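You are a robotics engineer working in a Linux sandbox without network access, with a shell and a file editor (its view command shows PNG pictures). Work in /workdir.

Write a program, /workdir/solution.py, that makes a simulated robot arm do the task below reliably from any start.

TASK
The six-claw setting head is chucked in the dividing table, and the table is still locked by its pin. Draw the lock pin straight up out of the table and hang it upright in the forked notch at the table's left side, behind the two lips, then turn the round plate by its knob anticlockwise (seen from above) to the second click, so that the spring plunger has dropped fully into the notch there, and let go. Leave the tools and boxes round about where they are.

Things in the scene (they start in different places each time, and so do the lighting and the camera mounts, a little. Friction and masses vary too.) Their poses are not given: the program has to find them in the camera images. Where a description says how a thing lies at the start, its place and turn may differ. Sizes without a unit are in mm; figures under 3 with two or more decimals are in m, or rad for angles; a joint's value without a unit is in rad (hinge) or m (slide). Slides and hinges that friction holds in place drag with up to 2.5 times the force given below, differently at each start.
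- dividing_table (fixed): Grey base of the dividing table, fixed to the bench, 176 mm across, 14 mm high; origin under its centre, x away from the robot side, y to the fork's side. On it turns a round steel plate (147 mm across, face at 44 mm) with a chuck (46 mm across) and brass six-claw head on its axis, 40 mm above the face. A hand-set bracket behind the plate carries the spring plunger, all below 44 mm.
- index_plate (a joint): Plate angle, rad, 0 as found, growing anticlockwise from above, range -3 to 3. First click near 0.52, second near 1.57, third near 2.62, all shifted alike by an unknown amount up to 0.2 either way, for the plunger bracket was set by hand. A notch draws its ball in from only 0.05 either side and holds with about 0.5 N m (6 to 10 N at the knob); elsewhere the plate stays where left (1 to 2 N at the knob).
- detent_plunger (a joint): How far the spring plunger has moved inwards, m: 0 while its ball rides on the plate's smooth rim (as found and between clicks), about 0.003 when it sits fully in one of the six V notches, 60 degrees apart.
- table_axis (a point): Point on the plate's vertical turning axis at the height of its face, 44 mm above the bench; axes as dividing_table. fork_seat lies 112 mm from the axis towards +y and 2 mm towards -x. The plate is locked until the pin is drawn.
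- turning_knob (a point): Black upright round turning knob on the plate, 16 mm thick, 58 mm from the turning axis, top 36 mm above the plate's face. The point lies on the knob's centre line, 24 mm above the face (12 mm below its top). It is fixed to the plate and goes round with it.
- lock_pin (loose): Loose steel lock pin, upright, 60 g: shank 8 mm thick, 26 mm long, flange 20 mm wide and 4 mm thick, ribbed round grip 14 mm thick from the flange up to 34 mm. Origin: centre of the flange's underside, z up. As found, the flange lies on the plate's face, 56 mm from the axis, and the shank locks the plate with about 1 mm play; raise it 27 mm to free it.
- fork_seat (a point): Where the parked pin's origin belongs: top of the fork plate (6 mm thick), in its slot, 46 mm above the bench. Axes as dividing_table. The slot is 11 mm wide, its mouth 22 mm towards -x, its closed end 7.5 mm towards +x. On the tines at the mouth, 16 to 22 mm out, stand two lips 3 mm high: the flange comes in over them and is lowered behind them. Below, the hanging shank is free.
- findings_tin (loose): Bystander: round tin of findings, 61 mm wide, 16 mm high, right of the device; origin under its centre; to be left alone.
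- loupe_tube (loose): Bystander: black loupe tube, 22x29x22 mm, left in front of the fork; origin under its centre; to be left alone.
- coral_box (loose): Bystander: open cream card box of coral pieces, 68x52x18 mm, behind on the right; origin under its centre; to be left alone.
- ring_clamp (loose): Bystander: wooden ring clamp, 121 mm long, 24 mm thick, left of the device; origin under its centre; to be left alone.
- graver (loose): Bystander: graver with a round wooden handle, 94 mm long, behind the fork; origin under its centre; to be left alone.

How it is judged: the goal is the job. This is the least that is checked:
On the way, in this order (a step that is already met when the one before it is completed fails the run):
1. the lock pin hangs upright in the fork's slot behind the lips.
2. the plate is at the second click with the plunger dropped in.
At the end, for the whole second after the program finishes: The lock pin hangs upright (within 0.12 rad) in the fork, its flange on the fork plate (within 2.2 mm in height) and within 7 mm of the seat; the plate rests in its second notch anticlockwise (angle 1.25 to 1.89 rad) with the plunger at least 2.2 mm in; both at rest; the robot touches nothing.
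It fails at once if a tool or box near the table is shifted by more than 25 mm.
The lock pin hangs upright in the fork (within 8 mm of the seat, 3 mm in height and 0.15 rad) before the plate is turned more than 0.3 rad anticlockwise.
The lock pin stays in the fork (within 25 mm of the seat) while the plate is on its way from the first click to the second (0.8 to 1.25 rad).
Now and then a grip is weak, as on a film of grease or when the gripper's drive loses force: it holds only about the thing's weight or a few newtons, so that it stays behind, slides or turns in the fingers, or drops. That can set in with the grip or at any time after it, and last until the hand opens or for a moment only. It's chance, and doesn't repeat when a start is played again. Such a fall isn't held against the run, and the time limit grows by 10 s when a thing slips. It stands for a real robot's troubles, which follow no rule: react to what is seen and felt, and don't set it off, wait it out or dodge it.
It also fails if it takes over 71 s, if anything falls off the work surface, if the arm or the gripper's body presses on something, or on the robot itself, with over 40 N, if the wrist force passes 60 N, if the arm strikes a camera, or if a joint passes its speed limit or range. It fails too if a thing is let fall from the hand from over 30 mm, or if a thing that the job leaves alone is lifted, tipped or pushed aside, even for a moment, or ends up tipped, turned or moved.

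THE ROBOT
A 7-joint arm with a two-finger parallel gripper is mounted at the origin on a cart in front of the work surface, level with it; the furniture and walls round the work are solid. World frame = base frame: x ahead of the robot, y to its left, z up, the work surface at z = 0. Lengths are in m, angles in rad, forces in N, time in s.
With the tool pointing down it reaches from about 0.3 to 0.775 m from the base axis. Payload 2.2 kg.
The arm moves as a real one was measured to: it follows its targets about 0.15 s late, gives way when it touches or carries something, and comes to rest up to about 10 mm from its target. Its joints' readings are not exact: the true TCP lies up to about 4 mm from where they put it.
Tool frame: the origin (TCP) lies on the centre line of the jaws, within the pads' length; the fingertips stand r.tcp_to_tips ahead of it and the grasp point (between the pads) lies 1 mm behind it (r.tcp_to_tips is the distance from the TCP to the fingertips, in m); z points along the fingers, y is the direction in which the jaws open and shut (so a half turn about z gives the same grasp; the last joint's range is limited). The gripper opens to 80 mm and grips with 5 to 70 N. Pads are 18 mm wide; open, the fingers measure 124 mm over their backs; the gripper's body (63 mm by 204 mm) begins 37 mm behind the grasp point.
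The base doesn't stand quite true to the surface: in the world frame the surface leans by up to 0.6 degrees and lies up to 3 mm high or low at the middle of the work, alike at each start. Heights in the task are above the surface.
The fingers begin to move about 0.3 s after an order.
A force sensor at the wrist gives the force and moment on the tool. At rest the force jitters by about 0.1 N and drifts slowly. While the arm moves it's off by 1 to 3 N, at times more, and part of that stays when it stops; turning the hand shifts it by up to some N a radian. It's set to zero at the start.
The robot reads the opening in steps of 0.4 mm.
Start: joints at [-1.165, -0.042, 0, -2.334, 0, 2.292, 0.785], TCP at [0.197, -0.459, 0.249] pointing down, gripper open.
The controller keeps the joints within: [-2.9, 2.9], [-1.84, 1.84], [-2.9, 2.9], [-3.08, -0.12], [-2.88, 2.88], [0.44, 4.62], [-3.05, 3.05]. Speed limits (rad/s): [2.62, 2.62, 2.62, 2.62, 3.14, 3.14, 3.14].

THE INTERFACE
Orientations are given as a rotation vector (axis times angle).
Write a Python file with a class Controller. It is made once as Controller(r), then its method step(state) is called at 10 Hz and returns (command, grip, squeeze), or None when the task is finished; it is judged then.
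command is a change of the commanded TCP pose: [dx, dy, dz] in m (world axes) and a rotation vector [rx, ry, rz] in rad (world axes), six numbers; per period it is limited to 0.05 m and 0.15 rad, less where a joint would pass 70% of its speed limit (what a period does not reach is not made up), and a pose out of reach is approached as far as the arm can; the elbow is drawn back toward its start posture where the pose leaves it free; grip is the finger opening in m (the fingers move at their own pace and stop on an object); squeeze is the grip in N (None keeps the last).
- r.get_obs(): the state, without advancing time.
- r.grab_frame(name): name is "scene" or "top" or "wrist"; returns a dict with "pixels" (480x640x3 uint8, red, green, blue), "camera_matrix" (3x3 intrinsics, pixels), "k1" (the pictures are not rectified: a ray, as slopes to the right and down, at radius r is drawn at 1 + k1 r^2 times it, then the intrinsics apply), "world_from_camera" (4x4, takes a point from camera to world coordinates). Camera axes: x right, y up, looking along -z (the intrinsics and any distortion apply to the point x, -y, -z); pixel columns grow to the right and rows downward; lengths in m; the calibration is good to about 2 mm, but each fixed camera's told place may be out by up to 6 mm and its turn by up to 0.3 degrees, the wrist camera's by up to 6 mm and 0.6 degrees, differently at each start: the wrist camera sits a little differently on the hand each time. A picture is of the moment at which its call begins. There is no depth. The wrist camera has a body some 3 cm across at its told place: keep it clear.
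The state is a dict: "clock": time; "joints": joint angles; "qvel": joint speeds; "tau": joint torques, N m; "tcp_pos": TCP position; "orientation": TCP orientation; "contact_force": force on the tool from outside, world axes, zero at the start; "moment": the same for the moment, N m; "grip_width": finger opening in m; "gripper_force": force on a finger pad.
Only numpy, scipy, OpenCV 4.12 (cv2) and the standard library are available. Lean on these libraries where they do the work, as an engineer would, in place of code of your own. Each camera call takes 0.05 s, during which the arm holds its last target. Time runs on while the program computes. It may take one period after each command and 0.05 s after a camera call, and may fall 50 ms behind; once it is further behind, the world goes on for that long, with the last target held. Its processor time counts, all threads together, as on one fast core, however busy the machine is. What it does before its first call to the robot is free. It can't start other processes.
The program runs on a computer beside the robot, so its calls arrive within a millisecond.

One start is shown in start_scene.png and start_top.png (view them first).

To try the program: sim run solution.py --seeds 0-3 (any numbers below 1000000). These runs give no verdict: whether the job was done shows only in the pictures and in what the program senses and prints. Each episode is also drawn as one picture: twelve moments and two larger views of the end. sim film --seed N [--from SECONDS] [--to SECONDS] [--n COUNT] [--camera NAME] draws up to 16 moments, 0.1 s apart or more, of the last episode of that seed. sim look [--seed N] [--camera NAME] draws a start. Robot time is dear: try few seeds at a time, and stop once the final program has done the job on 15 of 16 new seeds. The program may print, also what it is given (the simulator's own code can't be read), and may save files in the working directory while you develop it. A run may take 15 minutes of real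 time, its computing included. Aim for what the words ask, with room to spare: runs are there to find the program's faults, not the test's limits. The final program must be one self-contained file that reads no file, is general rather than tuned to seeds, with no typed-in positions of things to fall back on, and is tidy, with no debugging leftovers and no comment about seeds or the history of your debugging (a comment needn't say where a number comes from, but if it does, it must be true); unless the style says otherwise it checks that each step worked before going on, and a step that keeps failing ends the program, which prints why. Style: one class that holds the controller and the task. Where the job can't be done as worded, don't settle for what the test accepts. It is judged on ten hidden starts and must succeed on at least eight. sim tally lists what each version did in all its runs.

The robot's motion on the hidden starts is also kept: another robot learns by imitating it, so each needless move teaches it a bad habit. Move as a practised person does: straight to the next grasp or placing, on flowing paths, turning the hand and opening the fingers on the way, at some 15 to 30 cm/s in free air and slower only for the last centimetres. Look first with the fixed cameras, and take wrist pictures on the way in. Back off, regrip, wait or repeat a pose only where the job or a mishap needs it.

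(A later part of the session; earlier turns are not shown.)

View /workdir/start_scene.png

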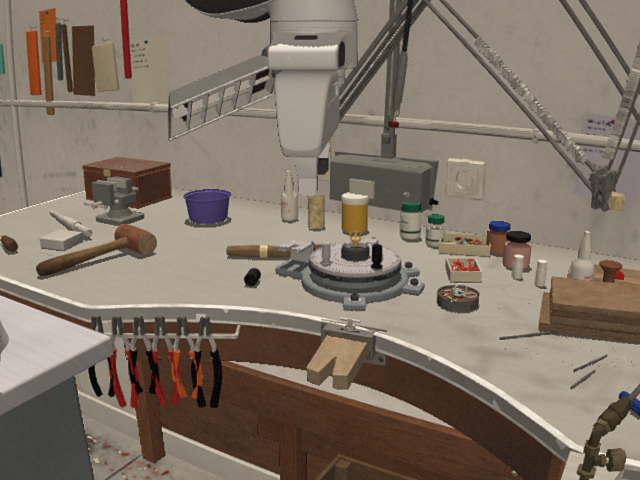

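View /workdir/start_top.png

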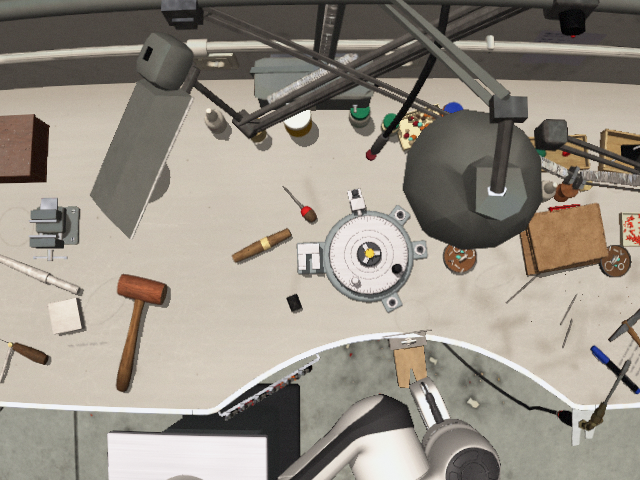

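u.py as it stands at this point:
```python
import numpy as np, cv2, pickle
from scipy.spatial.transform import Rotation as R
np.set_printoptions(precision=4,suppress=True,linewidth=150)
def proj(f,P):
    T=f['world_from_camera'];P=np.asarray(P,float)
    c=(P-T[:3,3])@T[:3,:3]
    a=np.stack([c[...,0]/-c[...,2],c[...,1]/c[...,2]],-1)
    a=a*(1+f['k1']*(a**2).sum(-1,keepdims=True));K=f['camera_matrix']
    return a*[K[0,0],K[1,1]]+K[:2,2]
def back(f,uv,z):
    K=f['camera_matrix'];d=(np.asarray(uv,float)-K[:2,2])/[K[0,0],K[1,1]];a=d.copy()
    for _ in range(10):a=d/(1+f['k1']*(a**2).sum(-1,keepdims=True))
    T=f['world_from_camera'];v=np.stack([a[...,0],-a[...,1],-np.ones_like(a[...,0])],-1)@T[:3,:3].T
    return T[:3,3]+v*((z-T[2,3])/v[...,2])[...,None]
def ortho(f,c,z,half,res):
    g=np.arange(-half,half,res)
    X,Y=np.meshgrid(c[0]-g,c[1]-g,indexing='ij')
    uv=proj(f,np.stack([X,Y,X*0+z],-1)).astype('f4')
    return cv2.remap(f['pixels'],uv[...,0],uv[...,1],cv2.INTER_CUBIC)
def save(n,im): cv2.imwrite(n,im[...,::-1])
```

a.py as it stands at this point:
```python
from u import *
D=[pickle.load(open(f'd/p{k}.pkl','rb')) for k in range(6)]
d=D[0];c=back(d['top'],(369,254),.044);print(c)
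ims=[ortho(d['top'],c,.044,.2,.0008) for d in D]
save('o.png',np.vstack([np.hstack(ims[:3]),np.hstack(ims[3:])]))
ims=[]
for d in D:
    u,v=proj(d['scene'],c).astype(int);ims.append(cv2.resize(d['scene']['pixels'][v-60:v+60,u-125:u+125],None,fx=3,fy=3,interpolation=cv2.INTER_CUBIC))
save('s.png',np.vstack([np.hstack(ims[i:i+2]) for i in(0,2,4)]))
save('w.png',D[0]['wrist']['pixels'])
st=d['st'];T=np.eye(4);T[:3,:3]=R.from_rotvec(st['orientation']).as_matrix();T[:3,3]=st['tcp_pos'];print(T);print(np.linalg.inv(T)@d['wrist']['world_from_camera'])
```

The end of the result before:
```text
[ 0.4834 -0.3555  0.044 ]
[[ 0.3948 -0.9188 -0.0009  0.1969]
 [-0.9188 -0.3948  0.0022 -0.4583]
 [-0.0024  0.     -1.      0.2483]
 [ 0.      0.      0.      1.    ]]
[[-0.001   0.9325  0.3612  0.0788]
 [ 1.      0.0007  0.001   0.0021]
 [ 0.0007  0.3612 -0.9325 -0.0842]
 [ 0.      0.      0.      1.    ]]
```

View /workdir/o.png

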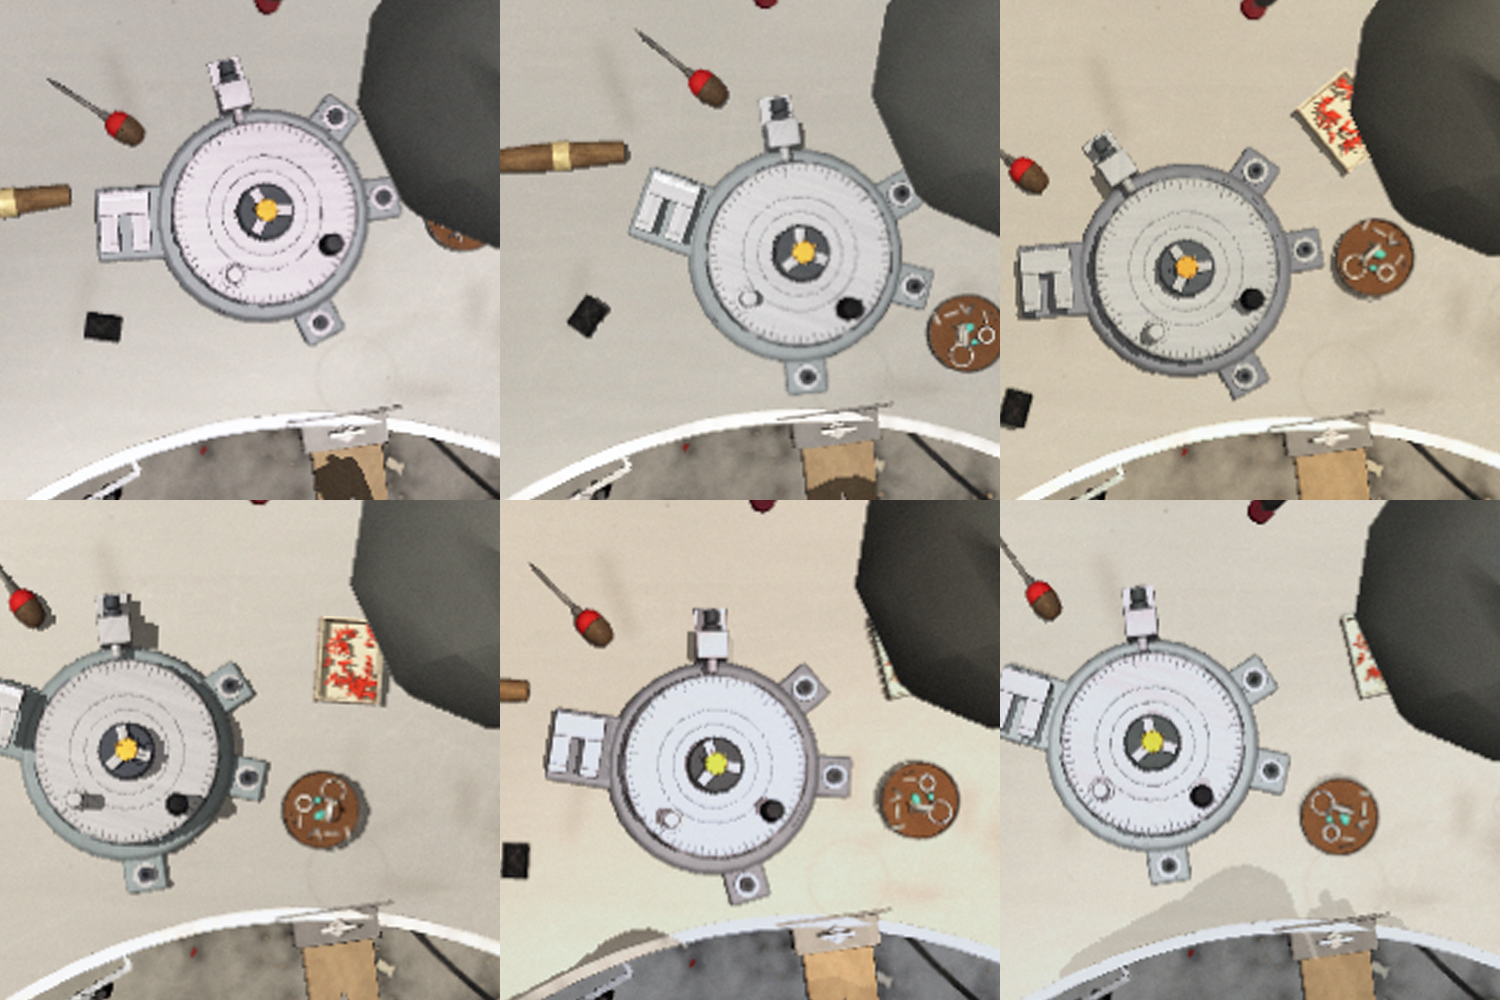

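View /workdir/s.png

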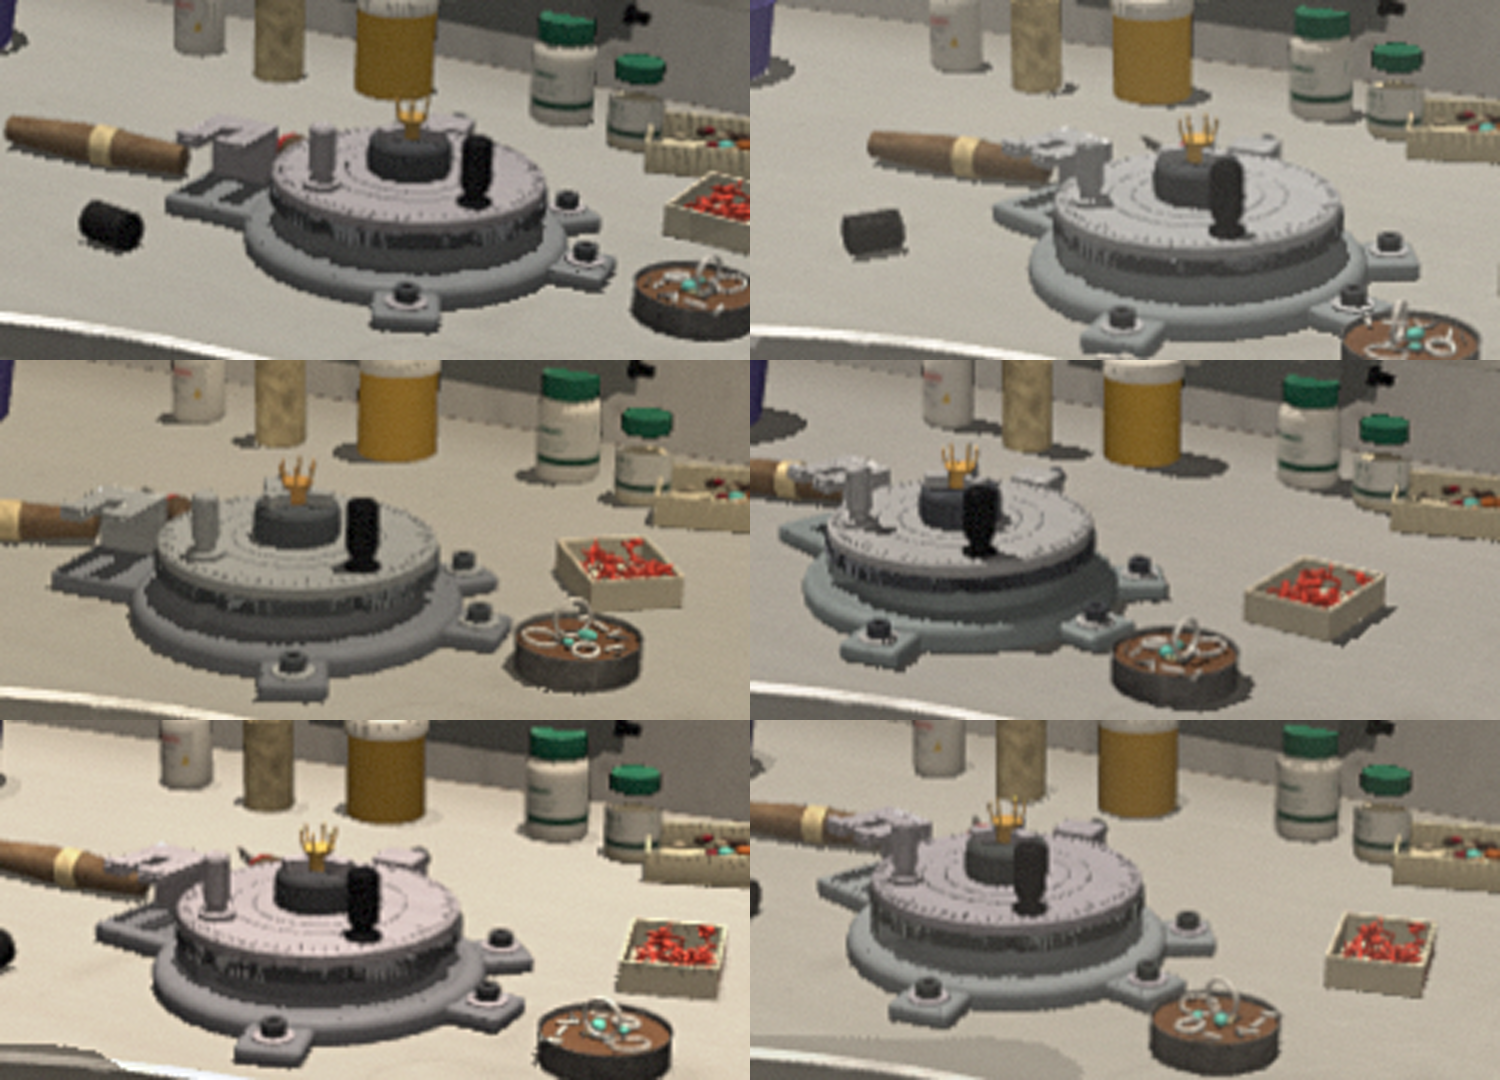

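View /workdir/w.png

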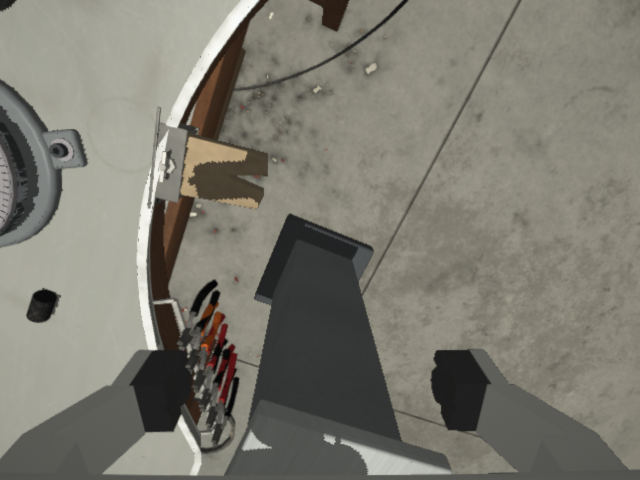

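```bash
cd /workdir; cat > coarse.py <<'E'
from u import *
def coarse(f):
    res=.001;half=.3;c0=back(f,f['camera_matrix'][:2,2],.065)
    g=ortho(f,c0,.065,half,res).astype('f4');gray=g.mean(2)
    yy,xx=np.mgrid[-46:47,-46:47];rr=np.hypot(xx,yy)
    t=np.where((rr>9)&(rr<23),0,1).astype('f4')
    s=cv2.matchTemplate(gray,t,cv2.TM_CCOEFF_NORMED)
    yel=cv2.blur(np.clip(np.minimum(g[...,0],g[...,1])-g[...,2],0,100),(9,9))[46:-46,46:-46]/100
    s=s*yel
    _,m,_,(j,i)=cv2.minMaxLoc(s);c=c0[:2]+half-res*(np.array([i,j])+46)
    a=np.arange(0,2*np.pi,.005)
    P=np.c_[c+.058*np.c_[np.cos(a),np.sin(a)],a*0+.07]
    uv=proj(f,P).astype('f4');v=cv2.remap(cv2.GaussianBlur(f['pixels'].mean(2).astype('f4'),(0,0),2.5),uv[None,:,0],uv[None,:,1],cv2.INTER_CUBIC)[0]
    return c,a[v.argmin()],m
if __name__=='__main__':
    ims=[]
    for k in range(6):
        d=pickle.load(open(f'd/p{k}.pkl','rb'));c,a,m=coarse(d['top']);print(c,np.degrees(a),m)
        im=ortho(d['top'],c,.046,.15,.0006);im=cv2.warpAffine(im,cv2.getRotationMatrix2D((250,250),240-np.degrees(a),1),(500,500));cv2.line(im,(0,250),(500,250),(255,0,0));cv2.line(im,(250,0),(250,500),(255,0,0));ims.append(im)
    save('o.png',np.vstack([np.hstack(ims[:3]),np.hstack(ims[3:])]))
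E
python3 coarse.py
```

View /workdir/o.png

```text
[ 0.5128 -0.366 ] 242.0746684427728 0.7680546045303345
[ 0.4807 -0.3936] 219.72931443267072 0.6871160268783569
[ 0.4677 -0.3021] 244.65297852086155 0.7513501048088074
[ 0.4819 -0.2571] 224.02649789615188 0.6345692276954651
[ 0.4706 -0.3263] 230.32903364259096 0.7110802531242371
[ 0.4888 -0.2765] 222.3076245107594 0.6888416409492493
```

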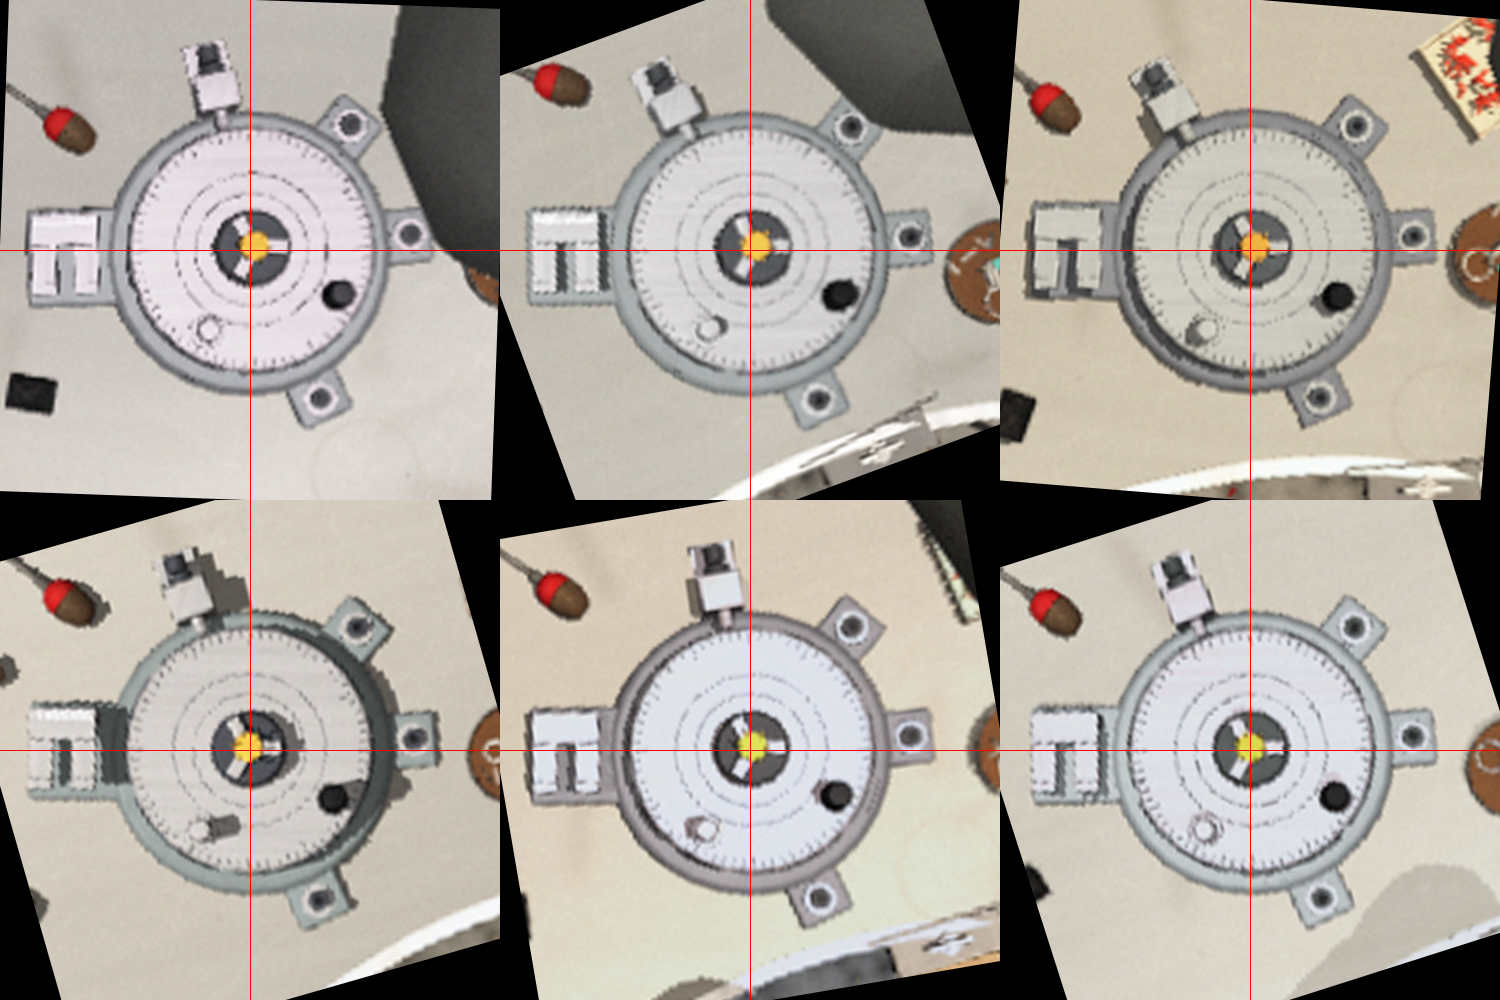

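```bash
cd /workdir; cat > survey.py <<'E'
import sys; sys.path.insert(0,'/workdir')
from coarse import *
def down(h): return R.from_euler('z',h)*R.from_euler('x',np.pi)
class Controller:
    def __init__(s,r):
        s.r=r;s.g=s.run();s.log=[];s.grip=.08
    def step(s,st):
        s.st=st
        o=next(s.g,None)
        if o is None: pickle.dump(s.log,open('/workdir/d/sv%d.pkl'%int(s.c[1]*-1000),'wb'))
        return o
    def go(s,p,h,T,hold=10,tag=''):
        p0,h0=s.p.copy(),s.h;n=int(T*10)
        for i in range(1,n+hold+1):
            u=min(i/n,1);u=u**3*(10-15*u+6*u*u)
            q=p0+(p-p0)*u;hh=h0+(h-h0)*u
            cmd=np.r_[q-s.p,0,0,hh-s.h];s.p=q;s.h=hh
            st=s.r.get_obs();f=s.r.grab_frame('wrist')
            s.log.append(dict(st=st,f=f,p=q,h=hh,tag=tag if i==n+hold else '',c=s.c,yaw=s.yaw,t0=s.st['clock']))
            yield cmd,s.grip,20
    def run(s):
        c,a,_=coarse(s.r.grab_frame('top'));yaw=a-np.radians(240);s.c=c;s.yaw=yaw
        s.p=s.st['tcp_pos'].copy();M=R.from_rotvec(s.st['orientation']).as_matrix();s.h=np.arctan2(M[1,0],M[0,0])
        W=lambda x,y,z:np.r_[c+R.from_euler('z',yaw).apply([x,y,0])[:2],z]
        s.grip=.04
        yield from s.go(W(-.048,.028,.15),yaw,1.8,tag='a')
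        yield from s.go(W(-.048,.028,.10),yaw,.8,tag='b')
        s.grip=.014
        yield from s.go(W(-.002,.112,.10),yaw,1.,tag='c')
        yield from s.go(W(-.002,.114,.10),yaw,.2,tag='')
        yield from s.go(W(-.000,.114,.10),yaw,.2,tag='')
        yield from s.go(W(-.002,.112,.075),yaw,.5,tag='d')
        yield from s.go(W(-.002,.112,.12),yaw,.5,0)
        s.grip=.04
        yield from s.go(W(-.029,-.05,.11),yaw-2.09,2.8,tag='e')
        yield from s.go(W(.05,-.029,.11),yaw-.52,2.2,tag='f')
        yield from s.go(W(.05,.029,.11),yaw+.5,1.5,tag='g')
E
sim run survey.py --seeds 0-1; cat > a.py <<'E'
from u import *
import glob
for n,fn in enumerate(sorted(glob.glob('d/sv*'))):
    L=pickle.load(open(fn,'rb'));print(fn)
    ims=[l['f']['pixels'] for l in L if l['tag']]+[L[10]['f']['pixels'],L[12]['f']['pixels']]
    save(f'w{n}.png',np.vstack([np.hstack(ims[i:i+3]) for i in(0,3,6)]))
    if n==0:
      for l in L:
        st=l['st'];e=(R.from_rotvec(st['orientation'])*(R.from_euler('z',l['h'])*R.from_euler('x',np.pi)).inv()).as_rotvec()
        print('%.2f %.2f'%(l['t0'],st['clock']),np.round(l['p']*1e3,1),np.round((st['tcp_pos']-l['p'])*1e3,1),np.round(e,3),np.round(st['contact_force'],1),round(st['grip_width']*1e3,1),l['tag'])
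E
python3 a.py
```

View /workdir/w0.png

```text
seed 0: stopped at 30.86 s: the program stopped with an error, or used up its computing time (30.86 s, 0.06 s of it while the program computed)
  peaks (forces smoothed over 0.04 s; joint_speed as a share of its limit): {'wrist_N': 0.94, 'joint_speed': 0.28}
  printed:
    Traceback (most recent call last):
      File "/workdir/survey.py", line 10, in step
        if o is None: pickle.dump(s.log,open('/workdir/d/sv%d.pkl'%int(s.c[1]*-1000),'wb'))
                      ~~~~~~~~~~~^^^^^^^^^^^^^^^^^^^^^^^^^^^^^^^^^^^^^^^^^^^^^^^^^^^^^^^^^^
    OSError: [Errno 27] File too large
seed 1: stopped at 30.85 s: the program stopped with an error, or used up its computing time (30.85 s, 0.05 s of it while the program computed)
  peaks (forces smoothed over 0.04 s; joint_speed as a share of its limit): {'wrist_N': 0.99, 'joint_speed': 0.27}
  printed:
    Traceback (most recent call last):
      File "/workdir/survey.py", line 10, in step
        if o is None: pickle.dump(s.log,open('/workdir/d/sv%d.pkl'%int(s.c[1]*-1000),'wb'))
                      ~~~~~~~~~~~^^^^^^^^^^^^^^^^^^^^^^^^^^^^^^^^^^^^^^^^^^^^^^^^^^^^^^^^^^
    OSError: [Errno 27] File too large
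seed 0 drawn, picture: /workdir/pics/film_8_0.png
seed 1 drawn, picture: /workdir/pics/film_8_1.png
2 run
Traceback (most recent call last):
  File "/workdir/a.py", line 4, in <module>
    L=pickle.load(open(fn,'rb'));print(fn)
_pickle.UnpicklingError: pickle data was truncated
```

```text
The path /workdir/w0.png does not exist. Please provide a valid path.
```

```bash
cd /workdir; ls -la d; cat > salv.py <<'E'
import pickle,glob
for fn in glob.glob('d/sv*.pkl'):
    U=pickle._Unpickler(open(fn,'rb'))
    try:U.load()
    except Exception as e:print(repr(e))
    L=[v for v in U.memo.values() if isinstance(v,dict) and 'tag' in v and 't0' in v]
    print(len(L));pickle.dump(L,open(fn.replace('sv','ok'),'wb'))
E
python3 salv.py; sed -i 's#d/sv#d/ok#; s#^    save(f.w{n}.*#    ims=(ims+[ims[0]*0]*9)[:9];save(f"w{n}.png",np.vstack([np.hstack(ims[i:i+3]) for i in(0,3,6)]))#' a.py; python3 a.py
```

View /workdir/pics/film_8_0.png

```text
total 147304
drwxr-xr-x 2 agent agent     4096 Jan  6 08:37 .
drwxr-xr-x 4 agent agent     4096 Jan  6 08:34 ..
-rw-r--r-- 1 agent agent  2766639 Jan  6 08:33 p0.pkl
-rw-r--r-- 1 agent agent  2766639 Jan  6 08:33 p1.pkl
-rw-r--r-- 1 agent agent  2766639 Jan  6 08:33 p2.pkl
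-rw-r--r-- 1 agent agent  2766639 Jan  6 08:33 p3.pkl
-rw-r--r-- 1 agent agent  2766639 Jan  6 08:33 p4.pkl
-rw-r--r-- 1 agent agent  2766639 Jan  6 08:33 p5.pkl
-rw-r--r-- 1 agent agent 67108864 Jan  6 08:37 sv302.pkl
-rw-r--r-- 1 agent agent 67108864 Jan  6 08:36 sv393.pkl
EOFError()
72
EOFError()
72
d/ok302.pkl
0.00 0.10 [ 197.3 -458.   248.2] [-0.4 -0.3  0.2] [ 0.002  0.001 -0.002] [ 0.2 -0.1 -0. ] 80.5 
0.25 0.25 [ 199.5 -456.2  247.2] [-2.5 -2.1  1.1] [ 0.002  0.001 -0.014] [-0.1 -0.  -0.4] 80.5 
0.40 0.40 [ 204.7 -451.9  244.8] [-7.8 -6.4  3.5] [ 0.002  0.001 -0.044] [ 0.2 -0.  -0. ] 80.5 
0.55 0.55 [ 213.8 -444.5  240.8] [-15.7 -12.6   6.9] [ 0.003  0.002 -0.092] [-0.2  0.4  0.8] 74.5 
0.70 0.70 [ 226.7 -434.   235. ] [-23.5 -18.6  10.4] [ 0.008  0.005 -0.148] [ 0.   0.  -0.8] 59.7 
0.85 0.85 [ 243.2 -420.5  227.7] [-31.2 -24.   14. ] [ 0.015  0.01  -0.199] [-0.8 -0.4 -0.3] 45.0 
1.00 1.00 [ 262.8 -404.5  219. ] [-38.3 -29.1  17.5] [ 0.02   0.015 -0.245] [ 0.1 -0.5  1.3] 40.1 
1.15 1.15 [ 284.4 -386.8  209.3] [-43.8 -33.1  20.4] [ 0.019  0.018 -0.282] [-1.3 -0.6 -1.6] 40.1 
1.30 1.30 [ 307.2 -368.2  199.2] [-47.7 -35.1  22.8] [ 0.017  0.019 -0.308] [-0.3  0.3  1.7] 40.1 
1.45 1.45 [ 330.  -349.5  189. ] [-49.4 -35.5  24.1] [ 0.014  0.019 -0.319] [ 2.3  1.9 -0.9] 40.1 
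1.60 1.60 [ 351.7 -331.8  179.3] [-48.6 -34.3  23.8] [ 0.013  0.019 -0.317] [-0.5  3.2 -2. ] 40.1 
1.75 1.75 [ 371.3 -315.9  170.6] [-45.5 -31.3  22.5] [ 0.014  0.017 -0.3  ] [ 0.2  1.9 -0.9] 40.1 
1.90 1.90 [ 387.8 -302.4  163.3] [-40.7 -26.4  20.2] [ 0.016  0.013 -0.272] [1.4 2.1 1.3] 40.1 
2.05 2.05 [ 400.7 -291.8  157.5] [-35.4 -19.6  16.7] [ 0.017  0.01  -0.233] [0.6 2.2 0.2] 40.1 
2.20 2.20 [ 409.7 -284.4  153.5] [-28.8 -13.2  13.6] [ 0.015  0.009 -0.185] [ 1.9  3.  -1.6] 40.1 
2.35 2.35 [ 415.  -280.1  151.1] [-21.1  -7.3  10.3] [ 0.014  0.008 -0.135] [1.  2.4 0.5] 40.1 
2.50 2.50 [ 417.2 -278.3  150.2] [-14.   -2.3   6.8] [ 0.014  0.009 -0.088] [1.5 2.5 0. ] 40.1 
2.65 2.65 [ 417.6 -278.   150. ] [-8.5  1.4  4.1] [ 0.014  0.009 -0.052] [1.  2.2 0.5] 40.1 
2.80 2.80 [ 417.6 -278.   150. ] [-5.6  3.4  2.9] [ 0.014  0.009 -0.031] [0.6 1.7 0.4] 40.1 
2.95 2.95 [ 417.6 -278.   150. ] [-4.6  4.   2.8] [ 0.015  0.009 -0.024] [ 0.4  1.7 -0.1] 40.1 
3.10 3.10 [ 417.6 -278.   150. ] [-4.7  3.8  2.8] [ 0.014  0.009 -0.021] [0.3 1.8 0.2] 40.1 
3.25 3.25 [ 417.6 -278.   150. ] [-4.8  3.6  2.7] [ 0.013  0.01  -0.02 ] [ 0.8  1.9 -0.2] 40.1 
3.40 3.40 [ 417.6 -278.   150. ] [-4.8  3.6  2.7] [ 0.013  0.011 -0.019] [0.5 1.8 0.4] 40.1 
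3.55 3.55 [ 417.6 -278.   150. ] [-4.8  3.5  2.6] [ 0.012  0.011 -0.019] [0.7 2.  0. ] 40.1 
3.70 3.70 [ 417.6 -278.   150. ] [-4.9  3.4  2.6] [ 0.011  0.012 -0.018] [ 0.5  1.7 -0.1] 40.1 
3.85 3.85 [ 417.6 -278.   150. ] [-4.9  3.3  2.5] [ 0.01   0.012 -0.017] [ 0.6  2.1 -0.1] 40.1 
4.00 4.00 [ 417.6 -278.   150. ] [-4.9  3.2  2.5] [ 0.01   0.013 -0.017] [ 0.5  2.  -0.1] 40.1 
4.15 4.15 [ 417.6 -278.   150. ] [-5.   3.1  2.4] [ 0.009  0.013 -0.016] [ 0.7  1.8 -0.1] 40.1 a
4.30 4.30 [ 417.6 -278.   149.2] [-5.   3.   3.2] [ 0.008  0.014 -0.016] [ 0.3  1.9 -0.1] 40.1 
4.45 4.45 [ 417.6 -278.   144.8] [-5.   2.9  7.6] [ 0.008  0.014 -0.015] [ 0.3  1.8 -0. ] 40.1 
4.60 4.60 [ 417.6 -278.   136.2] [-5.1  2.8 16. ] [ 0.007  0.014 -0.015] [0.8 1.8 0. ] 40.1 
4.75 4.75 [ 417.6 -278.   125. ] [-5.   2.9 24.5] [ 0.008  0.015 -0.015] [0.9 2.1 0.6] 40.1 
4.90 4.90 [ 417.6 -278.   113.8] [-4.7  3.1 28.2] [ 0.011  0.015 -0.015] [0.4 1.8 0.3] 40.1 
5.05 5.05 [ 417.6 -278.   105.2] [-4.5  3.3 25.3] [ 0.015  0.015 -0.016] [-0.4  1.6 -0.1] 40.1 
5.20 5.20 [ 417.6 -278.   100.8] [-4.5  3.5 17.6] [ 0.018  0.014 -0.017] [ 0.2  1.8 -0.1] 40.1 
5.35 5.35 [ 417.6 -278.   100. ] [-4.4  3.7  8.7] [ 0.02   0.012 -0.018] [ 0.3  1.  -0.3] 40.1 
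5.50 5.50 [ 417.6 -278.   100. ] [-4.3  3.8  3.5] [ 0.02   0.011 -0.018] [ 0.5  1.3 -0.3] 40.1 
5.65 5.65 [ 417.6 -278.   100. ] [-4.1  3.6  2.5] [ 0.018  0.01  -0.018] [ 0.5  1.8 -0.2] 40.1 
5.80 5.80 [ 417.6 -278.   100. ] [-4.   3.5  2.5] [ 0.017  0.01  -0.017] [0.5 1.8 0.1] 40.1 
5.95 5.95 [ 417.6 -278.   100. ] [-4.1  3.4  2.5] [ 0.016  0.011 -0.017] [ 0.3  1.9 -0.2] 40.1 
6.10 6.10 [ 417.6 -278.   100. ] [-4.1  3.3  2.5] [ 0.016  0.011 -0.017] [0.3 1.9 0.4] 40.1 
6.25 6.25 [ 417.6 -278.   100. ] [-4.2  3.3  2.4] [ 0.015  0.011 -0.017] [0.4 2.  0.2] 40.1 
6.40 6.40 [ 417.6 -278.   100. ] [-4.2  3.2  2.4] [ 0.014  0.012 -0.017] [0.4 1.7 0.1] 40.1 
6.55 6.55 [ 417.6 -278.   100. ] [-4.2  3.1  2.4] [ 0.013  0.012 -0.016] [0.6 1.9 0.1] 40.1 
6.70 6.70 [ 417.6 -278.   100. ] [-4.3  3.1  2.3] [ 0.013  0.013 -0.016] [0.4 1.6 0.1] 40.1 
6.85 6.85 [ 417.6 -278.   100. ] [-4.3  3.   2.3] [ 0.012  0.013 -0.016] [0.5 1.9 0.1] 40.1 b
7.00 7.00 [ 417.9 -277.3  100. ] [-4.7  2.2  2.3] [ 0.012  0.013 -0.016] [0.5 1.9 0. ] 40.1 
7.15 7.15 [ 419.8 -273.   100. ] [-6.6 -2.2  2.3] [ 0.011  0.014 -0.015] [0.5 1.8 0.2] 40.1 
7.30 7.30 [ 423.9 -263.8  100. ] [-10.4 -10.9   2.2] [ 0.011  0.014 -0.014] [ 0.3  1.1 -0.3] 40.1 
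7.45 7.45 [ 430.  -250.3  100. ] [-14.5 -21.3   2.2] [ 0.011  0.014 -0.007] [0.7 1.4 0.6] 33.6 
7.60 7.60 [ 437.1 -234.3  100. ] [-17.  -30.1   2.2] [0.01  0.014 0.008] [ 0.4  1.5 -0.2] 19.3 
7.75 7.75 [ 444.2 -218.3  100. ] [-17.1 -34.    2. ] [0.01  0.015 0.014] [-0.1  0.2  1.2] 14.4 
7.90 7.90 [ 450.2 -204.8  100. ] [-15.6 -31.7   1.2] [0.011 0.017 0.016] [0.3 1.8 0.2] 14.0 
8.05 8.05 [ 454.3 -195.7  100. ] [-12.2 -24.5   0.6] [0.012 0.018 0.016] [-0.1  3.3 -0.9] 14.0 
8.20 8.20 [ 456.3 -191.3  100. ] [ -7.9 -15.    0.4] [0.013 0.018 0.015] [ 1.   3.5 -0.7] 14.0 
8.35 8.35 [ 456.6 -190.6  100. ] [-4.1 -6.4  0.4] [0.013 0.019 0.013] [ 0.4  2.2 -0.1] 14.0 
8.50 8.50 [ 456.6 -190.6  100. ] [-2.1 -1.8  0.4] [0.012 0.019 0.011] [ 1.   2.1 -0.1] 14.0 
8.65 8.65 [ 456.6 -190.6  100. ] [-1.7 -0.9  0.4] [0.012 0.019 0.011] [ 0.4  1.8 -0.2] 14.0 
8.80 8.80 [ 456.6 -190.6  100. ] [-1.7 -0.9  0.4] [0.012 0.019 0.01 ] [ 0.3  1.7 -0.2] 14.0 
8.95 8.95 [ 456.6 -190.6  100. ] [-1.7 -0.9  0.4] [0.012 0.019 0.011] [ 0.6  1.8 -0. ] 14.0 
9.10 9.10 [ 456.6 -190.6  100. ] [-1.7 -0.7  0.4] [0.012 0.019 0.011] [ 0.4  1.8 -0. ] 14.0 
9.25 9.25 [ 456.6 -190.6  100. ] [-1.6 -0.5  0.4] [0.012 0.019 0.011] [0.8 1.9 0. ] 14.0 
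9.40 9.40 [ 456.6 -190.6  100. ] [-1.6 -0.6  0.4] [0.012 0.019 0.011] [ 0.5  1.7 -0.1] 14.0 
9.55 9.55 [ 456.6 -190.6  100. ] [-1.6 -0.7  0.3] [0.011 0.019 0.012] [0.7 1.9 0. ] 14.0 
9.70 9.70 [ 456.6 -190.6  100. ] [-1.7 -0.7  0.3] [0.01  0.019 0.012] [0.5 1.8 0.1] 14.0 
9.85 9.85 [ 456.6 -190.6  100. ] [-1.7 -0.8  0.3] [0.01  0.02  0.012] [0.3 1.8 0.2] 14.0 c
10.00 10.00 [ 456.5 -189.6  100. ] [-1.6 -1.8  0.2] [0.009 0.02  0.012] [ 0.6  1.8 -0. ] 14.0 
10.15 10.15 [ 456.4 -188.6  100. ] [-1.6 -2.8  0.2] [0.009 0.02  0.012] [0.5 1.8 0.1] 14.0 
10.30 10.30 [ 456.4 -188.6  100. ] [-1.4 -2.2  0.1] [0.008 0.021 0.014] [0.9 1.4 0.1] 14.0 
10.45 10.45 [ 456.4 -188.6  100. ] [-1.4 -1.2 -0.1] [0.008 0.021 0.016] [0.7 2.  0.3] 14.0 
10.60 10.60 [ 456.4 -188.6  100. ] [-1.4 -1.  -0.2] [0.008 0.021 0.016] [0.9 1.7 0. ] 14.0 
10.75 10.75 [ 456.4 -188.6  100. ] [-1.5 -1.3 -0.2] [0.007 0.021 0.016] [0.8 2.  0. ] 14.0 
d/ok393.pkl
```

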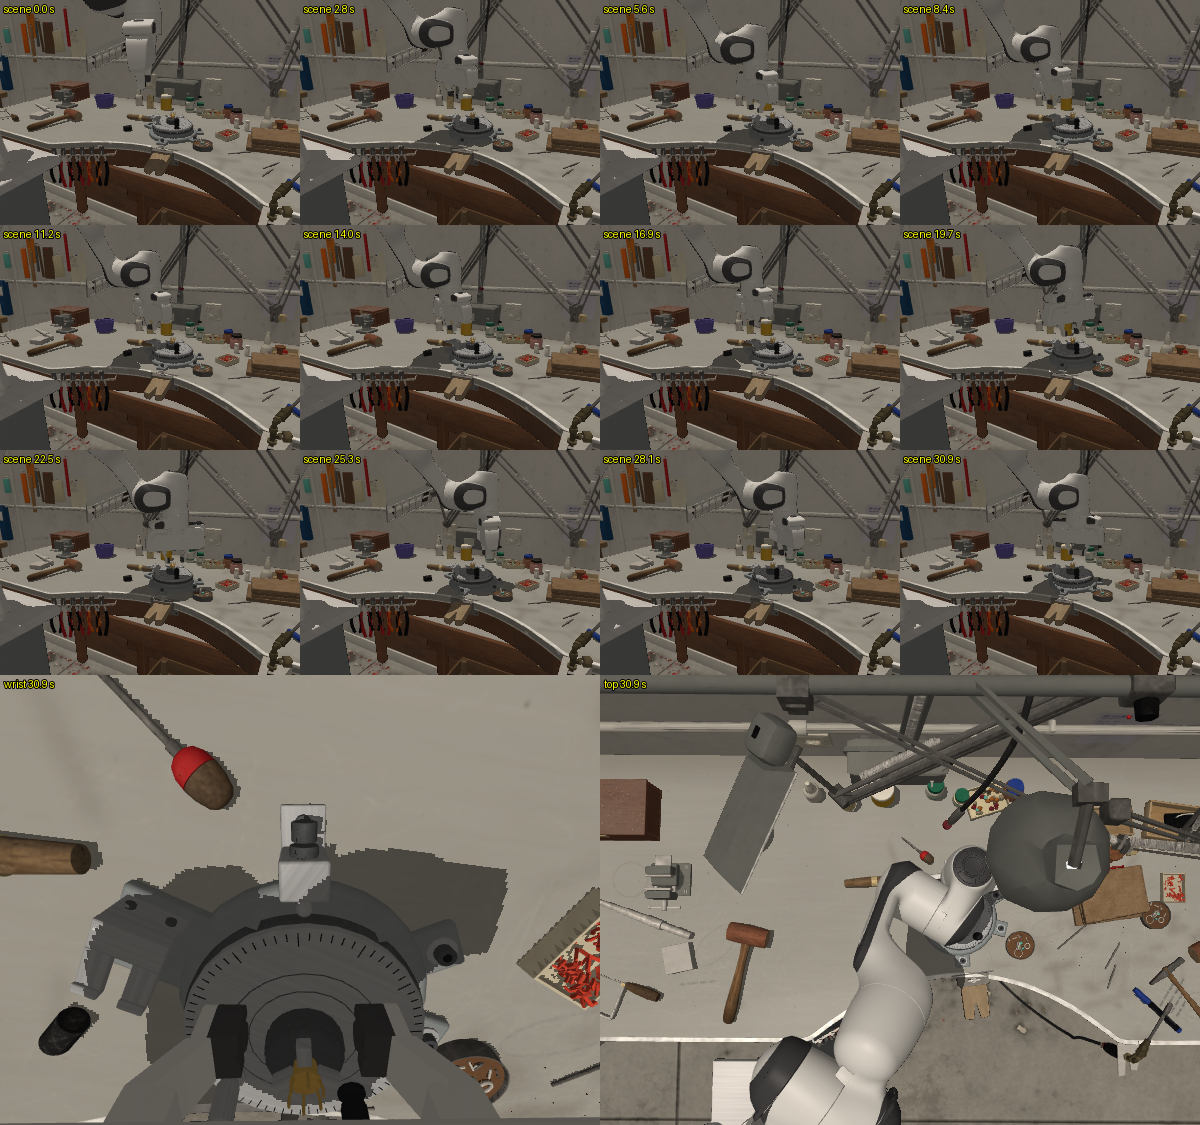

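```bash
cd /workdir; rm d/sv*; cat > a.py <<'E'
from u import *
import glob
for n,fn in enumerate(sorted(glob.glob('d/ok*'))):
    L=pickle.load(open(fn,'rb'));print(fn)
    ims=[cv2.resize(L[i]['f']['pixels'],None,fx=1.5,fy=1.5,interpolation=cv2.INTER_CUBIC) for i in (11,20,44,64)]
    save(f'w{n}.png',np.vstack([np.hstack(ims[i:i+2]) for i in(0,2)]))
E
python3 a.py
```

View /workdir/w0.png

View /workdir/w1.png

```text
d/ok302.pkl
d/ok393.pkl
```

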